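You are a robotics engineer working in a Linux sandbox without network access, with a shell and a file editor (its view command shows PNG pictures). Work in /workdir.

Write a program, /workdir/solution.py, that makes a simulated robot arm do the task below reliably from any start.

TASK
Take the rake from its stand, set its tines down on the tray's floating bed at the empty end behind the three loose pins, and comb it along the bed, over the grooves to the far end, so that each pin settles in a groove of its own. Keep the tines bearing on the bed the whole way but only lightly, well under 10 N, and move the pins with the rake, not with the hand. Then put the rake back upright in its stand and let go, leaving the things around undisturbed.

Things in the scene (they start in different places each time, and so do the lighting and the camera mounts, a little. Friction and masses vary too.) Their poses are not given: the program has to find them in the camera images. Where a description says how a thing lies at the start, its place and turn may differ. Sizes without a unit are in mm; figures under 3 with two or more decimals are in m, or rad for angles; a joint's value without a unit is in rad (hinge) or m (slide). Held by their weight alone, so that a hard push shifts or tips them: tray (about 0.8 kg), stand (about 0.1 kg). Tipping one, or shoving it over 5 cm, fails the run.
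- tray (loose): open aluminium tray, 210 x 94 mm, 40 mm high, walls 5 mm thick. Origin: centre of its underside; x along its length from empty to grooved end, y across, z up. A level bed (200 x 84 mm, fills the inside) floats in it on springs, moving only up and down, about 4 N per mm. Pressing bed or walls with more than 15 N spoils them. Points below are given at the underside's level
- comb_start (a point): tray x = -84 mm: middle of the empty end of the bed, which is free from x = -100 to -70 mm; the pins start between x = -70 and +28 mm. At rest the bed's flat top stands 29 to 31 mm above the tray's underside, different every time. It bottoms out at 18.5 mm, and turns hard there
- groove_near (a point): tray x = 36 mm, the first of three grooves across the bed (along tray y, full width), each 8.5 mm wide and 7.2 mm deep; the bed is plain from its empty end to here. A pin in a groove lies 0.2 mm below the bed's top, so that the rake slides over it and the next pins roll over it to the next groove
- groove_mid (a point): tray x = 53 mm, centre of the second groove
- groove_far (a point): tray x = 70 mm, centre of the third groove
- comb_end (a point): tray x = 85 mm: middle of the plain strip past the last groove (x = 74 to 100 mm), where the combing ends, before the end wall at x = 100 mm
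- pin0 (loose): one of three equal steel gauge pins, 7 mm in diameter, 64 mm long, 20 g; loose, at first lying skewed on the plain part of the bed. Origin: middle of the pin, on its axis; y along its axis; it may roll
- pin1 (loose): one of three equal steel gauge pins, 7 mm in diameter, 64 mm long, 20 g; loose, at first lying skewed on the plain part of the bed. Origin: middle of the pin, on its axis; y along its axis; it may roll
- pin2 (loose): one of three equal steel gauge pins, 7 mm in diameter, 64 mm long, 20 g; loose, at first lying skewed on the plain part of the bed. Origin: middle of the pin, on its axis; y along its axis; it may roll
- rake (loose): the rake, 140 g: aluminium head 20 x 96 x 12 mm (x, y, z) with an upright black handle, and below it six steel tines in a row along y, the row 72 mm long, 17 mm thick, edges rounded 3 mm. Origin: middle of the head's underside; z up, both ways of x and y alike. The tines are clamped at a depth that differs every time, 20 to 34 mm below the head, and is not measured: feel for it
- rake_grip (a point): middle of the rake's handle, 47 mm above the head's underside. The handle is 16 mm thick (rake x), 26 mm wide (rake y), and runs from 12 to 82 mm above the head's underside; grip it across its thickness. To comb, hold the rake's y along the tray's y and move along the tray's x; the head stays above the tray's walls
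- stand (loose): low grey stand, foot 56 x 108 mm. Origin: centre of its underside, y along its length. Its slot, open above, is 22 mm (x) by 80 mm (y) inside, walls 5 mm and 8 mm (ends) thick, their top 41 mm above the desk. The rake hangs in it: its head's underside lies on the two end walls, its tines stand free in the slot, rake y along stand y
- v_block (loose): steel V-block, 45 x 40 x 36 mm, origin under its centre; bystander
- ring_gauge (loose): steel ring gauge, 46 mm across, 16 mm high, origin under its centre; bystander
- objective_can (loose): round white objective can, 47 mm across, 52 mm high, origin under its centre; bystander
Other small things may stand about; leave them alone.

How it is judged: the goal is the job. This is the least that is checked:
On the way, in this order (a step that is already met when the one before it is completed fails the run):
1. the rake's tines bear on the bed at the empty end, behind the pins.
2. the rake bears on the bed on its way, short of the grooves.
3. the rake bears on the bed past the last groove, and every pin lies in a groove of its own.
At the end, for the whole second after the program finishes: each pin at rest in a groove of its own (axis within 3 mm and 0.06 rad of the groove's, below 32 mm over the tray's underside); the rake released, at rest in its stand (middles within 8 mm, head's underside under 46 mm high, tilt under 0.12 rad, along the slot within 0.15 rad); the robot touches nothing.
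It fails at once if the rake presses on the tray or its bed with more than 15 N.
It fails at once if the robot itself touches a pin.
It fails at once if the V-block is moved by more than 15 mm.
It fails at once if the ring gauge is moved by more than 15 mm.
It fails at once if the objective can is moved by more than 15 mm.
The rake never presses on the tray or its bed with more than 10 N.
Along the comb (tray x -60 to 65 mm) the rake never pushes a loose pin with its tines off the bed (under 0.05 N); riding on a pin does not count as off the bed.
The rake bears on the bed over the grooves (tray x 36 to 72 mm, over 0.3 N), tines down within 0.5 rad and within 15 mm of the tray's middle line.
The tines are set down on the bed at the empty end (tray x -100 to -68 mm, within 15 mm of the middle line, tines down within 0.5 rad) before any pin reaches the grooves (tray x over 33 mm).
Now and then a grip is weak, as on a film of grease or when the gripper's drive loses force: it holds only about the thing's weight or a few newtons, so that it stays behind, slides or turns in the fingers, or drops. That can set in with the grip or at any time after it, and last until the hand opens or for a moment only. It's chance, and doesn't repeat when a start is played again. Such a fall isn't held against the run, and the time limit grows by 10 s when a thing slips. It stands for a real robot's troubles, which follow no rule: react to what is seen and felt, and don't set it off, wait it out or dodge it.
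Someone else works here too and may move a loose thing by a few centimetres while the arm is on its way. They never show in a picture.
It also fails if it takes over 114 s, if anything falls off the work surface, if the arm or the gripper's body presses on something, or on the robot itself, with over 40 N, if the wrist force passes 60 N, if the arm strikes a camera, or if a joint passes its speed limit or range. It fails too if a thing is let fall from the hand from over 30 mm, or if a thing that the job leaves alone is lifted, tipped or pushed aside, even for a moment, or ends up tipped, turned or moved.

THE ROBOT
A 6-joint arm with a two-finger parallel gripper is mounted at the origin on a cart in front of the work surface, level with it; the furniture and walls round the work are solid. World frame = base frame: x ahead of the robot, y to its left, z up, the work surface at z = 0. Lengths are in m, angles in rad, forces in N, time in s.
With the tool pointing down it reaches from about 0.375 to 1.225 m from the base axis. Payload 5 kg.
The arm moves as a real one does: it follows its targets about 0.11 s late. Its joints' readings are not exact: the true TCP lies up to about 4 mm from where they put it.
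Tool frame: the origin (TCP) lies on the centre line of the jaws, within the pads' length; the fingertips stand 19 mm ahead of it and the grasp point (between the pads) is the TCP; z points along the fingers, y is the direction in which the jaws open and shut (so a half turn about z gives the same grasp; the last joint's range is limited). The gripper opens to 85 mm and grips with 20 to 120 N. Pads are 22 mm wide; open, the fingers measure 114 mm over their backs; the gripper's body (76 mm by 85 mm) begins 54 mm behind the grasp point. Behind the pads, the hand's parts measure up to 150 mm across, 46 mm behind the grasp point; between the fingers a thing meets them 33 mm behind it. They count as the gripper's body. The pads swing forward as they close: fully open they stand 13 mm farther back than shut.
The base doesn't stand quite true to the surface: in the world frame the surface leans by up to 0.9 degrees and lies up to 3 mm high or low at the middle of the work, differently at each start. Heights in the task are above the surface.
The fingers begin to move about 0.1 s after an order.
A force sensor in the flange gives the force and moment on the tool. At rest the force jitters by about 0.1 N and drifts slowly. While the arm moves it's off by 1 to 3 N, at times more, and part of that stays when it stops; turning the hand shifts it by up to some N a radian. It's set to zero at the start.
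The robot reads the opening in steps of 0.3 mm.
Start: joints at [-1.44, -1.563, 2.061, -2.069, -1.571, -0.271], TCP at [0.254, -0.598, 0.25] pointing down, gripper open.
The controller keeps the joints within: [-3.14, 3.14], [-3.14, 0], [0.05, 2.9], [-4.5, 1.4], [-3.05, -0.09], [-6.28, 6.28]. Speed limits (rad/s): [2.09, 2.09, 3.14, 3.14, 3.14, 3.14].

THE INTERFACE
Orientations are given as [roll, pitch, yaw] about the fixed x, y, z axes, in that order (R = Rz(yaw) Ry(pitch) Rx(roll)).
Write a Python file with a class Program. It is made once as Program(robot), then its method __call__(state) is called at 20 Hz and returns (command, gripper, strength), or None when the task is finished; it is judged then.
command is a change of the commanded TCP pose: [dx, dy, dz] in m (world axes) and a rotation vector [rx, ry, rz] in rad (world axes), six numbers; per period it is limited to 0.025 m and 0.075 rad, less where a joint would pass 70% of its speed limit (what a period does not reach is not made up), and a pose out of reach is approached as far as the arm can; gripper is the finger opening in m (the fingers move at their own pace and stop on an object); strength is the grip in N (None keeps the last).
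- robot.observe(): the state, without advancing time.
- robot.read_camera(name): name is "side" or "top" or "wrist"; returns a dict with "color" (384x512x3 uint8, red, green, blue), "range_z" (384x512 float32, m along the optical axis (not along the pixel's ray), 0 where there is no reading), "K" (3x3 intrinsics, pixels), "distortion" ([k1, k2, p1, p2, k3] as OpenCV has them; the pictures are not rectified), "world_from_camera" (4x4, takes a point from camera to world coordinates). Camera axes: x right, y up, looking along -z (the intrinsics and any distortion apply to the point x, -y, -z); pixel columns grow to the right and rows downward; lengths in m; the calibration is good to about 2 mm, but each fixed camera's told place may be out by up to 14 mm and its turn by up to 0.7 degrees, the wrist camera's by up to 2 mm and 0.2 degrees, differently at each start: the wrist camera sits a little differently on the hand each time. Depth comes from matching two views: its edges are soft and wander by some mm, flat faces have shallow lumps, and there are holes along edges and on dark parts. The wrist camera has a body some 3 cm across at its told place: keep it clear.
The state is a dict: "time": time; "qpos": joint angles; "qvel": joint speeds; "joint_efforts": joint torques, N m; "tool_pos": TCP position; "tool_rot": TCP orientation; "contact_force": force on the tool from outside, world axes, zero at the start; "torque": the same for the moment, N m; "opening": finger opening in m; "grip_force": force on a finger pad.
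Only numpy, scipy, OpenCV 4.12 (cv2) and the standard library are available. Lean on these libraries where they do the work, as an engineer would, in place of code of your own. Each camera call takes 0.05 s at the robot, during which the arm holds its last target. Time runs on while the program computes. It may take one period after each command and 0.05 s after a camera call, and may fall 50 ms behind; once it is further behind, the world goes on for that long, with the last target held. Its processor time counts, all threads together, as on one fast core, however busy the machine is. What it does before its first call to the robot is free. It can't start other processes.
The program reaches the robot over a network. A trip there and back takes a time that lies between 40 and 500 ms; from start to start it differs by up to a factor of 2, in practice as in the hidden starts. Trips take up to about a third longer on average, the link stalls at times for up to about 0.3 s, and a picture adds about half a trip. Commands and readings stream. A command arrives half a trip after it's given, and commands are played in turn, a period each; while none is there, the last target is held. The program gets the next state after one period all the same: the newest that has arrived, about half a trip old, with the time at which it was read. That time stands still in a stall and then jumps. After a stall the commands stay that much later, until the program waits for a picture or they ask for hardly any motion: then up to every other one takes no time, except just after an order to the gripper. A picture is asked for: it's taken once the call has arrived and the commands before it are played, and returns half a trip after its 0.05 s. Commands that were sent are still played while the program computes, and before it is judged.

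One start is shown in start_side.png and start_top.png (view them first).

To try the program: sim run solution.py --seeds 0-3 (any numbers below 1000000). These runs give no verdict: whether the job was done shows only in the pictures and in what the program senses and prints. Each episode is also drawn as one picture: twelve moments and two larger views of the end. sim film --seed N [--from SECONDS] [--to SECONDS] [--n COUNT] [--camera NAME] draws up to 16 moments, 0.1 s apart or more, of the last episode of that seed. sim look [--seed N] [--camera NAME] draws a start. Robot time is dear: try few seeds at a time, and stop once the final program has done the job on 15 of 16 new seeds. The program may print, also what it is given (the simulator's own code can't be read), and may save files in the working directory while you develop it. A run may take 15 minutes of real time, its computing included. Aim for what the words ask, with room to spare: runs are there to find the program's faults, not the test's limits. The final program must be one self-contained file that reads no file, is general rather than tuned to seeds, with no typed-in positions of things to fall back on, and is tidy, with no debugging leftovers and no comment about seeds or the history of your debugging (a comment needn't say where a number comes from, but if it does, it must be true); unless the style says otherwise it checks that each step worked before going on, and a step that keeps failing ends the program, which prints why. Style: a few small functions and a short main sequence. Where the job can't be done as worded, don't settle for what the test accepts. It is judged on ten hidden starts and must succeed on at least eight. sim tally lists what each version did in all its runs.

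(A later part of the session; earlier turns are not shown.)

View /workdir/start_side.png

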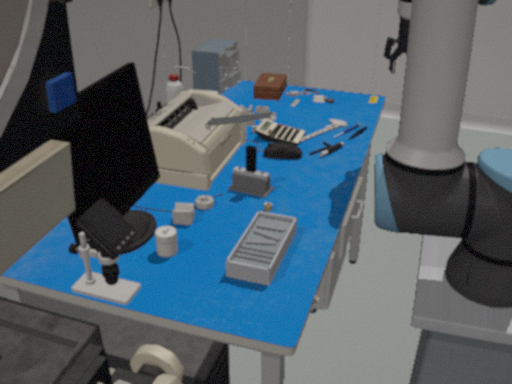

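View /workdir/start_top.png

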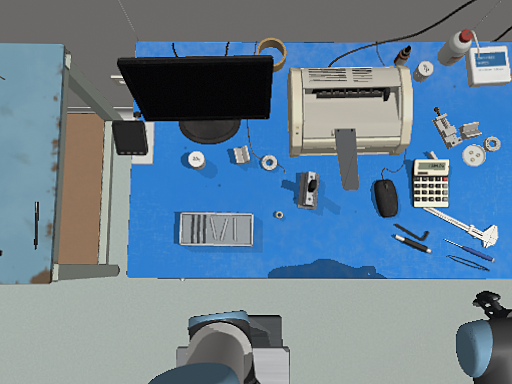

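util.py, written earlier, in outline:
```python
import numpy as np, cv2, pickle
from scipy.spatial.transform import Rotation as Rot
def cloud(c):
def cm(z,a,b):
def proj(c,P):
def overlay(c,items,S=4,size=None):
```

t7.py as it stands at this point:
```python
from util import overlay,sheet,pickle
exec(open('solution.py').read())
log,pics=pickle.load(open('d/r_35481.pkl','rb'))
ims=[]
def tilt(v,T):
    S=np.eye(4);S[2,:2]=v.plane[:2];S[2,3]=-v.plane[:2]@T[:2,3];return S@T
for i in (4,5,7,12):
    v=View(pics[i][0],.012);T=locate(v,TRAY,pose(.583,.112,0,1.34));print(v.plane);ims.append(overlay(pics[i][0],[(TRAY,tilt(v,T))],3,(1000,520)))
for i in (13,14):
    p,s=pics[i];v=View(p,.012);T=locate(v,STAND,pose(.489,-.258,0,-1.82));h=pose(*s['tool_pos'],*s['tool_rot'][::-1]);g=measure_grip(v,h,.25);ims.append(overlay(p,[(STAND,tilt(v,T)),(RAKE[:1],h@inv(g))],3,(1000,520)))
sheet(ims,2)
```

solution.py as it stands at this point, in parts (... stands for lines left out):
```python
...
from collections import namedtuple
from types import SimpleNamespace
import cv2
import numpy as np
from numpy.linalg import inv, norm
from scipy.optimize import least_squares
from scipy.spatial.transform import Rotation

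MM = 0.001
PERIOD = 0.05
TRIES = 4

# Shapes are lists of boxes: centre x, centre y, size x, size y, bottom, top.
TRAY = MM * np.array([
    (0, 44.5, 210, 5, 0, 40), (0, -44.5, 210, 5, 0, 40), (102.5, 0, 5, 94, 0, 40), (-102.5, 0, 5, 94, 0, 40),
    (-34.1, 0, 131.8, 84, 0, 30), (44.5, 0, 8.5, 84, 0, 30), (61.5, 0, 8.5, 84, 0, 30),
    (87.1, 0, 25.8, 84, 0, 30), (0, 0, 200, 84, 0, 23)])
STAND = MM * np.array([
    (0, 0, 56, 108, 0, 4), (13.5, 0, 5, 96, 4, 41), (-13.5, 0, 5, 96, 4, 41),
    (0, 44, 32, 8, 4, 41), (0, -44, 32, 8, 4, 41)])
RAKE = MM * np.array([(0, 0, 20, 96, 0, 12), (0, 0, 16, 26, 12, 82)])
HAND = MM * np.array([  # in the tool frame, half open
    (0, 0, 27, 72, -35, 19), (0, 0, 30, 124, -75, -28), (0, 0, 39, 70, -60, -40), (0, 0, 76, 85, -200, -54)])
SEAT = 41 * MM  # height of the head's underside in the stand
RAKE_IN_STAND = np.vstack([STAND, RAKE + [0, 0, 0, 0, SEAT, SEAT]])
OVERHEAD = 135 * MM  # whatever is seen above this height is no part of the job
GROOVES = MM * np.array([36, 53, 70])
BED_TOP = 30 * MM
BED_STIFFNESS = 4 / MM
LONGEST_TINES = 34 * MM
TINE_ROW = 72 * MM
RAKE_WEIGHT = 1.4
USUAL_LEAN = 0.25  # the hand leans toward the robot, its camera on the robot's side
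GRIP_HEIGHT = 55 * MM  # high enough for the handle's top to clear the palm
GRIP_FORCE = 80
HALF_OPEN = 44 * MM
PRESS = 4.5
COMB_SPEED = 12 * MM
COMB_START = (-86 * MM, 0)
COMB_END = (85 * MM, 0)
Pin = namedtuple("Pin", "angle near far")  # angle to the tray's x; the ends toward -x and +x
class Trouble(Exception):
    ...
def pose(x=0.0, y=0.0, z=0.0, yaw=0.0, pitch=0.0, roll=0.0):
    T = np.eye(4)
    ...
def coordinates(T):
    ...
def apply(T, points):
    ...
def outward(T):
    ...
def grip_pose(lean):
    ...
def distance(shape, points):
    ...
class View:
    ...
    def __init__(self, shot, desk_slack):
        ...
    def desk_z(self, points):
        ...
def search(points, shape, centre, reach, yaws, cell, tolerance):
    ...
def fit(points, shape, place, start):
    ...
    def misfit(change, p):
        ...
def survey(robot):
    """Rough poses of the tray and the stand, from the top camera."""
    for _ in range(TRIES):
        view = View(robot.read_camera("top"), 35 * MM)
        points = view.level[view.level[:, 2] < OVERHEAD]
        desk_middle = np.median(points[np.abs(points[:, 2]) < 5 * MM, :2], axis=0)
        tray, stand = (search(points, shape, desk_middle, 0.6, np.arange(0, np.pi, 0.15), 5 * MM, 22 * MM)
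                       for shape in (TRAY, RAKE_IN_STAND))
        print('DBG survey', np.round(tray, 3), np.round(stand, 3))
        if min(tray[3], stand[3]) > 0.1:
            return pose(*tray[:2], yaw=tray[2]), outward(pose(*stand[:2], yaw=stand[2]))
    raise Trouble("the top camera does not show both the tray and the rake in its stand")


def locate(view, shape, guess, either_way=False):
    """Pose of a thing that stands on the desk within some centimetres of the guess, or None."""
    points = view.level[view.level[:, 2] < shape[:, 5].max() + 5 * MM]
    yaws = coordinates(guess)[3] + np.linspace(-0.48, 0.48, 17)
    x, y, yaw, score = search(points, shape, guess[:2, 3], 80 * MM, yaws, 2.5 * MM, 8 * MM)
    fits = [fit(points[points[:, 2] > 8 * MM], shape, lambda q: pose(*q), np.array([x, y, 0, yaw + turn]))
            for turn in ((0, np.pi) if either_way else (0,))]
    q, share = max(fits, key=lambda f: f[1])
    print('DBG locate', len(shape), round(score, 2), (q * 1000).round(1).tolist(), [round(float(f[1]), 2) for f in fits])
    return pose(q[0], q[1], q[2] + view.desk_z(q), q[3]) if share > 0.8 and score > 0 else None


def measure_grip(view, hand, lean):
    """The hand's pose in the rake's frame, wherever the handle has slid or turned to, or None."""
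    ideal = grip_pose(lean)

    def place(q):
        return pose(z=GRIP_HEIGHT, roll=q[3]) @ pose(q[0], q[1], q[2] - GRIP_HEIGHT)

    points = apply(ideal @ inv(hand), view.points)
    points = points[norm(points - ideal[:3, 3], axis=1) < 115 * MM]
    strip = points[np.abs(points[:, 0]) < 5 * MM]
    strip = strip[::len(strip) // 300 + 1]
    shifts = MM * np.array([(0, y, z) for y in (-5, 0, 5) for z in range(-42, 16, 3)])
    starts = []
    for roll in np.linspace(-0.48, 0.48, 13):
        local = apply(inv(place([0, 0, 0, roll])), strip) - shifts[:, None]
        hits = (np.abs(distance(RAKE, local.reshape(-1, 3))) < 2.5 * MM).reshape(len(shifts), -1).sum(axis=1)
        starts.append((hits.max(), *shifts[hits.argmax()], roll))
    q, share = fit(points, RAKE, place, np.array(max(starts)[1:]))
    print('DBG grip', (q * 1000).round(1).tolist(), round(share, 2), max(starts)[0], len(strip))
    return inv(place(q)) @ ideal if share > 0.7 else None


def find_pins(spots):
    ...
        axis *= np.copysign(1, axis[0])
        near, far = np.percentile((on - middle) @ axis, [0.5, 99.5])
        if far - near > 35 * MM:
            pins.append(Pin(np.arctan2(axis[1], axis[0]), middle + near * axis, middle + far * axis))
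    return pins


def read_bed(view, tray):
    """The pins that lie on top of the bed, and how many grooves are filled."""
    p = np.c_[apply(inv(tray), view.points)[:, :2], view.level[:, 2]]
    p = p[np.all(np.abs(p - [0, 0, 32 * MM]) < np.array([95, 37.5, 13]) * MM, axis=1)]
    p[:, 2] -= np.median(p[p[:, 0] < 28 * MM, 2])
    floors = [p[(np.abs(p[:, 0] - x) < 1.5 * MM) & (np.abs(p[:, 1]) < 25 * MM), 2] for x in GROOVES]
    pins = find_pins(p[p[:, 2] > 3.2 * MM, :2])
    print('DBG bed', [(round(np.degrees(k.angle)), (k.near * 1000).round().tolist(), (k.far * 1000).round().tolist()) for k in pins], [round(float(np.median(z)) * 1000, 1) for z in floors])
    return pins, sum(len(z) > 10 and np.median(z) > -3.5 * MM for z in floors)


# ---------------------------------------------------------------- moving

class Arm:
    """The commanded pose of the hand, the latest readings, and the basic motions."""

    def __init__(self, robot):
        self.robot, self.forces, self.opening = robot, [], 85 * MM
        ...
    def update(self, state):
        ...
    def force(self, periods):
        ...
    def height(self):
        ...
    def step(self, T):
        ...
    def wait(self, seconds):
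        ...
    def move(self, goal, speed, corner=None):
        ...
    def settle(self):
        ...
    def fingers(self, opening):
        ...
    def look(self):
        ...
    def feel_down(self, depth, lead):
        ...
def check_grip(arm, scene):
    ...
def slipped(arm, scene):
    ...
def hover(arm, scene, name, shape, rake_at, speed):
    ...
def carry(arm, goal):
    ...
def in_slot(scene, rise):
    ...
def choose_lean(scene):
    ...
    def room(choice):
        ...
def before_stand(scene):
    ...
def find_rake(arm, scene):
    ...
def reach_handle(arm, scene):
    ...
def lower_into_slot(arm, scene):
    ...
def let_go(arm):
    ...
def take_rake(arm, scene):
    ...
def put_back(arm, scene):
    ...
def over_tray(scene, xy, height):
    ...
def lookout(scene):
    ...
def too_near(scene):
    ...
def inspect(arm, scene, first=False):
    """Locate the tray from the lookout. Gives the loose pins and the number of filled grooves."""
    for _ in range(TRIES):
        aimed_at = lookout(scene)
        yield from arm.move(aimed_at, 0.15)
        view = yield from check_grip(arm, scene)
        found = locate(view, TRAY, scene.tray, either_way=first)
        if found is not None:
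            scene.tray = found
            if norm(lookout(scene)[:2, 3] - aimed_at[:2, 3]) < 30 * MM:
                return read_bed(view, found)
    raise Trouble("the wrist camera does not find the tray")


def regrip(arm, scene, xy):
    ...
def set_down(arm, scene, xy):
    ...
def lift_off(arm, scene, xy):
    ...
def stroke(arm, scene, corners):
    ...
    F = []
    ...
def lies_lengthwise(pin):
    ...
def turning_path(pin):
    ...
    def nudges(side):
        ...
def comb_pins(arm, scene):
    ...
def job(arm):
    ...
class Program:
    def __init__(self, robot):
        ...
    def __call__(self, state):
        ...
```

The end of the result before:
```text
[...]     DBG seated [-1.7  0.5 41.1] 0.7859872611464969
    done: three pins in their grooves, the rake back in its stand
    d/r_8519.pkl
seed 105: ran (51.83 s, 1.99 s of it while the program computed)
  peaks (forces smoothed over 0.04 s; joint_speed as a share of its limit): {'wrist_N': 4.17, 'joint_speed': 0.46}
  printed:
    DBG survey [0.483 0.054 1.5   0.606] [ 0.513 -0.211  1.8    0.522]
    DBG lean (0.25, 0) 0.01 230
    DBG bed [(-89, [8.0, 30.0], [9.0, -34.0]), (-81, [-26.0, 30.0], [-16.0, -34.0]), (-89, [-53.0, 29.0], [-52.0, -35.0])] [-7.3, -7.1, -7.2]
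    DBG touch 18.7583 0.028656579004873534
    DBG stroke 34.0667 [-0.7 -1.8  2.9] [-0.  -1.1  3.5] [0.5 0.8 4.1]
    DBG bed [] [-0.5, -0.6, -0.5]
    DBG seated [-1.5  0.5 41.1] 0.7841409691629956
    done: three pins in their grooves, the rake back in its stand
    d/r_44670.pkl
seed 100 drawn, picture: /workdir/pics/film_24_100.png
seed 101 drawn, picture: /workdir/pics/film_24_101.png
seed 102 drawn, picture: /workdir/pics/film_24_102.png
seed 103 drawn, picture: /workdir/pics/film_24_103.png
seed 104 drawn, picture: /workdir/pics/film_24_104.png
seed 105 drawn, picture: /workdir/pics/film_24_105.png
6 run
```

```bash
cd /workdir; grep -E "^seed .*ran|locate" o1.txt | cut -c1-90; cat > t7.py <<'E'
from util import overlay,sheet,pickle
exec(open('solution.py').read())
ims=[]
def tilt(v,T):
    S=np.eye(4);S[2,:2]=v.plane[:2];S[2,3]=-v.plane[:2]@T[:2,3];return S@T
for f,g in (('68147',(.476,-.377,1.8-np.pi)),('8519',(.45,-.375,1.65-np.pi)),('44670',(.513,-.211,1.8-np.pi))):
  log,pics=pickle.load(open(f'd/r_{f}.pkl','rb'))
  for i in (2,-2,-1):
    p,s=pics[i];v=View(p,.012);T=locate(v,STAND if i==-2 else RAKE_IN_STAND,pose(g[0],g[1],0,g[2]))
    it=[(STAND if i==-2 else RAKE_IN_STAND,tilt(v,T))]
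    if i==-2:
        h=pose(*s['tool_pos'],*s['tool_rot'][::-1]);it.append((RAKE[:1],h@inv(measure_grip(v,h,.25))))
    ims.append(overlay(p,it,5,(600,640)))
sheet(ims,3)
E
python3 t7.py
```

View /workdir/m.png

```text
seed 100: ran (82.61 s, 3.19 s of it while the program computed)
    DBG locate 7 0.53 [531.9, -226.0, 0.0, -1587.6] [0.94]
    DBG locate 7 0.52 [531.8, -227.6, 0.1, -1571.5] [0.96]
    DBG locate 9 0.47 [500.1, -28.4, 0.9, 1247.2] [0.93, 0.81]
    DBG locate 9 0.41 [499.6, -28.9, 1.0, 1246.8] [0.94]
    DBG locate 9 0.37 [497.5, -29.7, 1.0, 1248.8] [0.94]
    DBG locate 9 0.47 [499.8, -28.5, 0.9, 1246.7] [0.95]
    DBG locate 9 0.42 [499.6, -28.8, 0.9, 1246.7] [0.95]
    DBG locate 9 0.4 [499.8, -28.2, 0.8, 1246.2] [0.92]
    DBG locate 5 0.32 [531.3, -228.0, -0.0, -1580.2] [0.98]
    DBG locate 5 0.41 [531.2, -227.6, 0.0, -1587.3] [0.99]
seed 101: ran (54.89 s, 2.03 s of it while the program computed)
    DBG locate 7 0.57 [499.1, -216.2, -0.1, -1690.5] [0.92]
    DBG locate 7 0.54 [498.9, -218.0, -0.0, -1692.8] [0.96]
    DBG locate 9 0.53 [601.3, 74.5, 0.2, -4648.0] [0.94, 0.81]
    DBG locate 9 0.45 [601.2, 74.1, 0.3, -4647.5] [0.95]
    DBG locate 9 0.45 [601.2, 74.8, 0.1, -4648.4] [0.92]
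    DBG locate 5 0.31 [499.5, -218.8, -0.2, -1696.8] [0.97]
    DBG locate 5 0.4 [499.2, -218.4, -0.0, -1701.8] [0.99]
seed 102: ran (61.55 s, 1.98 s of it while the program computed)
    DBG locate 7 0.54 [459.4, -382.0, -0.3, -1389.5] [0.94]
    DBG locate 7 0.56 [459.6, -383.8, -0.3, -1384.8] [0.95]
    DBG locate 9 0.53 [425.9, 142.4, -0.3, 1427.4] [0.93, 0.79]
    DBG locate 9 0.45 [426.1, 142.1, -0.2, 1429.3] [0.95]
    DBG locate 9 0.43 [426.0, 142.5, -0.3, 1428.6] [0.93]
    DBG locate 5 0.31 [459.7, -384.2, -0.2, -1394.1] [0.98]
    DBG locate 5 0.43 [459.6, -383.8, -0.3, -1395.1] [0.99]
seed 103: ran (56.19 s, 2.12 s of it while the program computed)
    DBG locate 7 0.52 [455.0, -353.8, -0.1, -1465.6] [0.95]
    DBG locate 7 0.56 [454.8, -355.1, -0.2, -1451.3] [0.96]
    DBG locate 9 0.44 [536.5, 114.8, 0.8, -4463.7] [0.93, 0.8]
    DBG locate 9 0.45 [536.6, 114.5, 0.8, -4462.2] [0.94]
    DBG locate 9 0.41 [537.7, 110.5, 0.7, -4462.1] [0.88]
    DBG locate 5 0.28 [454.9, -355.3, -0.2, -1456.5] [0.98]
    DBG locate 5 0.42 [454.8, -353.9, -0.1, -1453.8] [0.99]
seed 104: ran (54.37 s, 2.4 s of it while the program computed)
    DBG locate 7 0.52 [463.7, -374.7, -0.2, -1517.9] [0.9]
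    DBG locate 7 0.54 [463.7, -375.6, -0.2, -1516.2] [0.96]
    DBG locate 9 0.47 [549.9, 75.2, 0.3, 1275.1] [0.85, 0.75]
    DBG locate 9 0.43 [551.9, 74.5, 0.2, 1306.4] [0.95]
    DBG locate 9 0.46 [551.9, 74.4, 0.2, 1305.7] [0.95]
    DBG locate 9 0.43 [552.1, 74.9, 0.1, 1307.3] [0.93]
    DBG locate 5 0.28 [463.2, -376.0, -0.1, -1532.8] [0.98]
    DBG locate 5 0.39 [463.2, -375.5, -0.1, -1525.1] [0.99]
seed 105: ran (51.83 s, 1.99 s of it while the program computed)
    DBG locate 7 0.53 [502.1, -228.2, -0.3, -1338.4] [0.94]
    DBG locate 7 0.57 [502.3, -229.1, -0.2, -1341.1] [0.96]
    DBG locate 9 0.48 [465.4, 42.3, 0.4, 1575.8] [0.94, 0.81]
    DBG locate 9 0.45 [465.2, 42.0, 0.4, -4708.0] [0.95]
    DBG locate 9 0.42 [465.2, 42.2, 0.4, -4707.8] [0.92]
    DBG locate 5 0.31 [502.2, -228.9, -0.2, -1334.0] [0.98]
    DBG locate 5 0.43 [501.9, -228.7, -0.2, -1356.8] [0.99]
DBG locate 7 0.55 [459.6, -383.8, -0.3, -1384.8] [0.95]
DBG locate 5 0.41 [459.6, -383.8, -0.3, -1395.1] [0.99]
DBG grip [0.8, -0.5, -0.3, 1.8] 0.85 189 295
DBG locate 7 0.53 [459.5, -382.7, -0.2, -1391.4] [0.96]
DBG locate 7 0.55 [463.7, -375.6, -0.2, -1516.2] [0.96]
DBG locate 5 0.41 [463.2, -375.5, -0.1, -1524.9] [0.99]
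DBG grip [0.8, -0.0, -0.2, -11.9] 0.86 220 298
DBG locate 7 0.54 [463.6, -374.7, -0.1, -1519.1] [0.96]
DBG locate 7 0.58 [502.3, -229.1, -0.2, -1341.1] [0.96]
DBG locate 5 0.45 [501.9, -228.7, -0.2, -1356.8] [0.99]
DBG grip [-1.3, -0.0, -0.1, -9.3] 0.85 203 289
DBG locate 7 0.57 [502.2, -228.1, -0.2, -1354.6] [0.97]
```

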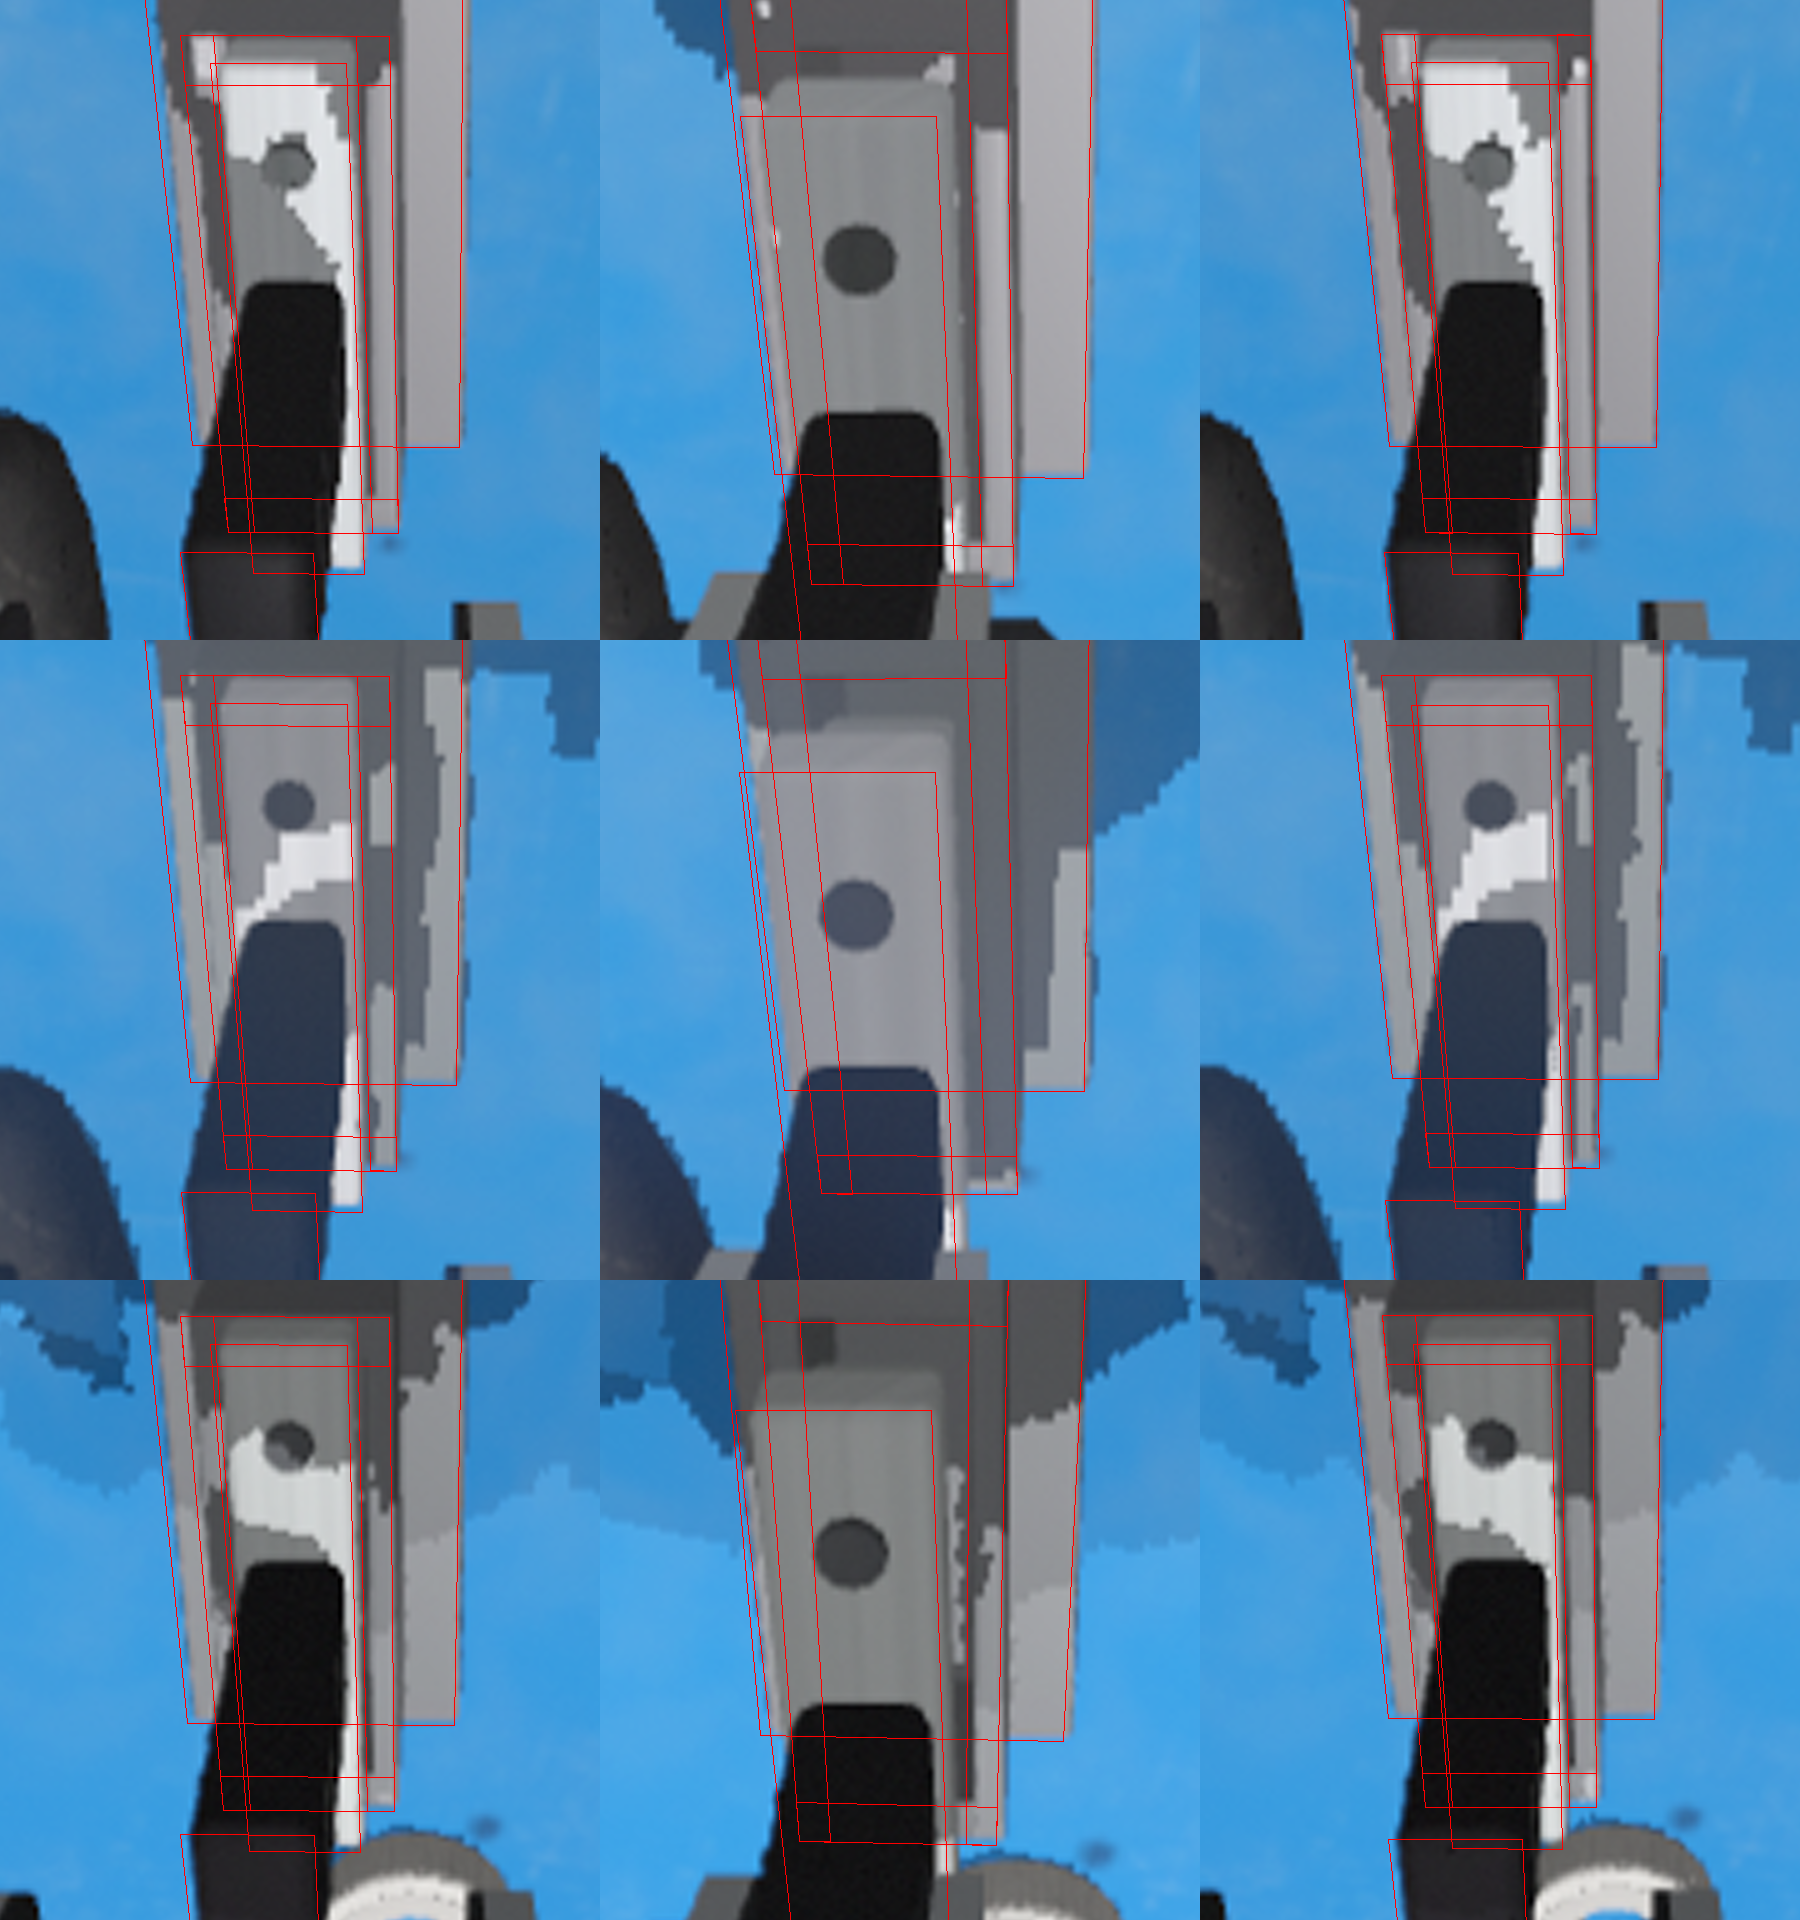

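```bash
cd /workdir; python3 - <<'E'
s=open('solution.py').read()
a=s.index("TRAY = MM");b=s.index("STAND = MM")
s=s[:a]+'''TRAY = MM * np.array([
    (0, 44.5, 210, 5, 0, 40), (0, -44.5, 210, 5, 0, 40), (102.5, 0, 5, 94, 0, 40), (-102.5, 0, 5, 94, 0, 40),
    (0, 0, 200, 84, 0, 30)])
'''+s[b:]
a=s.index("def locate");b=s.index("def measure_grip")
s=s[:a]+'''def locate(view, shape, guess):
    """Pose of a thing that stands on the desk within some centimetres of the guess, or None."""
    points = view.level[view.level[:, 2] < shape[:, 5].max() + 5 * MM]
    spread = np.linspace(-1, 1, 11)
    x, y, yaw, _ = search(points, shape, guess[:2, 3], 80 * MM, coordinates(guess)[3] + 0.5 * spread, 3 * MM, 10 * MM)
    x, y, yaw, score = search(points, shape, np.array([x, y]), 8 * MM, yaw + 0.1 * spread, 2 * MM, 8 * MM)
    q, share = fit(points[points[:, 2] > 8 * MM], shape, lambda q: pose(*q), np.array([x, y, 0, yaw]))
    print('DBG locate', len(shape), round(score, 2), (q * 1000).round(1).tolist(), round(share, 2))
    return pose(q[0], q[1], q[2] + view.desk_z(q), q[3]) if share > 0.75 and score > 0 else None


'''+s[b:]
a=s.index("def read_bed");b=s.index("# ---------------------------------------------------------------- moving")
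s=s[:a]+'''def bed_points(view, tray):
    """The points inside the tray's walls, in its frame, with z the height over the bed."""
    p = np.c_[apply(inv(tray), view.points)[:, :2], view.level[:, 2]]
    p = p[np.all(np.abs(p - [0, 0, 32 * MM]) < np.array([95, 37.5, 13]) * MM, axis=1)]
    return p - [0, 0, np.median(p[:, 2])]


def grooves_ahead(view, tray):
    """The tray's pose or its half turn, whichever has x pointing at the grooves."""
    p = bed_points(view, tray)
    return tray if np.median(p[p[:, 2] < -4 * MM, 0]) > 0 else tray @ pose(yaw=np.pi)


def read_bed(view, tray):
    """The pins that lie on top of the bed, and how many grooves are filled."""
    p = bed_points(view, tray)
    floors = [p[(np.abs(p[:, 0] - x) < 1.5 * MM) & (np.abs(p[:, 1]) < 25 * MM), 2] for x in GROOVES]
    pins = find_pins(p[p[:, 2] > 3.2 * MM, :2])
    print('DBG bed', [(round(np.degrees(k.angle)), (k.near * 1000).round().tolist(), (k.far * 1000).round().tolist()) for k in pins], [round(float(np.median(z)) * 1000, 1) for z in floors])
    return pins, sum(len(z) > 10 and np.median(z) > -3.5 * MM for z in floors)


'''+s[b:]
s=s.replace('''        found = locate(view, TRAY, scene.tray, either_way=first)
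        if found is not None:
            scene.tray = found
''','''        found = locate(view, TRAY, scene.tray)
        if found is not None:
            scene.tray = grooves_ahead(view, found) if first else found
''').replace("return read_bed(view, found)","return read_bed(view, scene.tray)")
s=s.replace("    return inv(place(q)) @ ideal if share","    q[0] -= 1 * MM  # the depth's soft edges put the held rake about this much too far from the camera's side\n    return inv(place(q)) @ ideal if share")
open('solution.py','w').write(s)
E
cat > t9.py <<'E'
exec(open('solution.py').read().replace("print('DBG locate'","_=('DBG locate'").replace("    return pose(q[0], q[1], q[2] + view.desk_z(q), q[3]) if","    global last; last=(score,share)\n    return pose(q[0], q[1], q[2] + view.desk_z(q), q[3]) if").replace("print('DBG survey'","print('survey'"))
import pickle,glob,time
rng=np.random.default_rng(0)
class R:
    def read_camera(s,n): return pics[0][0]
for f in sorted(glob.glob('d/r_*.pkl')):
    log,pics=pickle.load(open(f,'rb'));tray,stand=survey(R());out=[]
    for i,(p,s) in enumerate(pics[1:],1):
        at_tray=norm(s['tool_pos'][:2]-tray[:2,3])<.13 and s['opening']<.03 and norm(s['tool_pos'][:2]-stand[:2,3])>.085
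        shape,g=(TRAY,tray) if at_tray else ((STAND,stand) if s['opening']<.03 else (RAKE_IN_STAND,stand))
        v=View(p,.012);Q=[];L=[];t=time.time()
        for k in range(3):
            T=locate(v,shape,g@pose(*rng.uniform(-.03,.03,2),0,rng.uniform(-.25,.25)));L.append(last)
            if T is not None: Q.append(coordinates(T)[:4])
        e=np.ptp(Q,axis=0) if Q else np.ones(4)
        out.append('%s%d:%.1f/%.2f/%.2f%s'%('T' if at_tray else 'S',i,1000*max(e[0],e[1],e[3]*.05),*np.min(L,0),'' if len(Q)==3 else '!'))
    print(f,' '.join(out),round((time.time()-t)/3,2))
E
python3 t9.py
```

```text
survey [0.566 0.055 1.95  0.543] [ 0.486 -0.245  1.35   0.47 ]
d/r_18401.pkl S1:0.0/0.47/0.95 S2:0.0/0.35/0.96 S3:0.0/0.29/1.00 T4:0.0/0.21/0.85 T5:4.4/0.38/0.90 T6:0.1/0.23/0.97 T7:0.0/0.22/0.96 S8:0.1/0.32/1.00 S9:0.0/0.29/0.99 S10:0.0/0.32/0.97 0.13
survey [0.538 0.03  1.35  0.511] [ 0.578 -0.345  1.2    0.294]
d/r_23104.pkl S1:0.0/0.49/0.92 S2:0.0/0.47/0.96 S3:0.2/0.20/0.99 T4:0.2/0.49/0.85 T5:0.2/0.28/0.90 T6:0.3/0.27/0.90 T7:0.0/0.39/0.96 T8:0.0/0.44/0.92 S9:7.2/0.23/0.85 S10:0.1/0.29/0.99 S11:0.1/0.49/0.96 0.15
survey [0.602 0.064 1.65  0.551] [ 0.497 -0.226  1.5    0.51 ]
d/r_30606.pkl S1:0.1/0.50/0.92 S2:0.0/0.51/0.96 S3:0.0/0.41/0.99 T4:0.0/0.55/0.86 T5:0.0/0.47/0.86 T6:0.0/0.48/0.94 T7:0.0/0.56/0.93 S8:0.0/0.28/0.97 S9:0.0/0.42/0.99 S10:0.0/0.53/0.97 0.14
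survey [0.59  0.118 1.35  0.54 ] [ 0.49  -0.252  1.35   0.554]
d/r_35481.pkl S1:0.2/0.50/0.94 S2:0.0/0.54/0.97 S3:0.1/0.42/0.99 T4:0.0/0.48/0.86 T5:4.3/0.47/0.85 T6:0.0/0.46/0.86 T7:0.0/0.43/0.86 T8:0.0/0.46/0.83 T9:4.5/0.49/0.84 T10:4.4/0.45/0.84 T11:0.1/0.46/0.93 T12:0.0/0.53/0.93 S13:0.0/0.29/0.99 S14:0.0/0.40/0.99 S15:0.0/0.52/0.97 0.14
survey [0.541 0.135 1.8   0.552] [ 0.456 -0.34   1.65   0.434]
d/r_44429.pkl S1:0.0/0.49/0.95 S2:0.0/0.55/0.96 S3:0.0/0.43/0.99 T4:0.0/0.47/0.84 T5:0.0/0.48/0.86 T6:0.0/0.47/0.95 T7:0.0/0.53/0.94 S8:1.5/0.26/0.99 S9:0.0/0.42/0.99 S10:0.0/0.52/0.97 0.12
survey [0.483 0.054 1.5   0.514] [ 0.513 -0.211  1.8    0.522]
d/r_44670.pkl S1:0.0/0.50/0.94 S2:0.0/0.53/0.96 S3:0.0/0.42/0.99 T4:0.0/0.48/0.85 T5:0.0/0.47/0.86 T6:0.0/0.46/0.95 T7:0.0/0.51/0.94 S8:0.0/0.30/0.98 S9:0.0/0.42/0.99 S10:0.0/0.54/0.97 0.13
survey [ 0.536 -0.015  1.35   0.541] [ 0.561 -0.22   1.35   0.51 ]
d/r_63231.pkl S1:0.0/0.48/0.92 S2:0.0/0.52/0.96 S3:0.0/0.43/0.99 T4:0.0/0.52/0.85 T5:0.0/0.47/0.88 T6:0.0/0.51/0.86 T7:0.0/0.50/0.85 0.17
survey [0.569 0.068 1.5   0.543] [ 0.544 -0.357  1.35   0.337]
d/r_66773.pkl S1:0.0/0.51/0.95 S2:0.0/0.52/0.98 S3:0.0/0.38/1.00 T4:0.1/0.60/0.86 T5:0.0/0.44/0.89 T6:0.0/0.42/0.90 T7:0.0/0.38/0.86 T8:0.0/0.47/0.89 T9:0.0/0.51/0.86 T10:0.2/0.44/0.88 T11:0.2/0.41/0.95 T12:0.0/0.52/0.93 S13:0.0/0.16/0.00! S14:0.0/0.37/1.00 S15:0.0/0.54/0.98 0.15
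survey [0.441 0.148 1.5   0.489] [ 0.476 -0.377  1.8    0.449]
d/r_68147.pkl S1:0.1/0.53/0.93 S2:0.0/0.53/0.95 S3:0.5/0.42/0.99 T4:0.0/0.52/0.85 T5:0.0/0.45/0.87 T6:0.1/0.47/0.94 T7:0.0/0.54/0.93 S8:0.0/0.28/0.98 S9:0.0/0.44/0.99 S10:0.0/0.56/0.96 0.12
survey [0.447 0.061 1.65  0.532] [ 0.502 -0.269  1.5    0.491]
d/r_75833.pkl S1:0.0/0.46/0.92 S2:0.0/0.53/0.96 S3:0.0/0.42/0.99 T4:0.0/0.56/0.87 T5:0.0/0.48/0.87 T6:0.0/0.47/0.87 T7:0.0/0.45/0.87 T8:0.0/0.46/0.84 T9:0.0/0.50/0.85 T10:0.1/0.48/0.87 T11:0.0/0.47/0.95 T12:0.0/0.53/0.93 S13:0.4/0.29/0.98 S14:0.0/0.42/0.99 S15:0.0/0.52/0.96 0.14
survey [0.54  0.075 1.35  0.518] [ 0.45  -0.375  1.65   0.581]
d/r_8519.pkl S1:0.1/0.50/0.90 S2:0.0/0.53/0.96 S3:0.0/0.40/0.99 T4:0.0/0.51/0.85 T5:0.0/0.47/0.87 T6:0.0/0.49/0.85 T7:0.2/0.48/0.94 T8:0.0/0.55/0.94 S9:0.9/0.29/0.98 S10:0.0/0.41/0.99 S11:0.0/0.54/0.96 0.13
survey [0.564 0.091 1.8   0.528] [ 0.504 -0.344  1.35   0.317]
d/r_86568.pkl S1:0.0/0.52/0.93 S2:0.0/0.54/0.97 S3:0.2/0.42/0.99 T4:0.0/0.51/0.86 T5:0.0/0.49/0.86 T6:4.0/0.48/0.86 T7:0.0/0.43/0.86 T8:0.0/0.48/0.85 T9:0.0/0.52/0.86 T10:4.6/0.50/0.85 T11:0.0/0.47/0.94 T12:0.0/0.57/0.93 S13:0.0/0.31/0.97 S14:0.0/0.42/0.99 S15:0.0/0.54/0.97 0.13
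survey [ 0.491 -0.057  1.2    0.547] [ 0.526 -0.252  1.5    0.469]
d/r_98161.pkl S1:0.0/0.50/0.94 S2:0.0/0.51/0.96 S3:0.0/0.39/0.99 T4:0.1/0.55/0.86 T5:0.0/0.46/0.87 T6:0.1/0.46/0.88 T7:0.0/0.42/0.86 T8:0.0/0.45/0.84 T9:4.1/0.49/0.83 T10:0.0/0.46/0.85 T11:0.1/0.44/0.94 T12:0.0/0.53/0.93 S13:0.1/0.29/0.98 S14:0.0/0.40/0.99 S15:0.0/0.53/0.97 0.13
```

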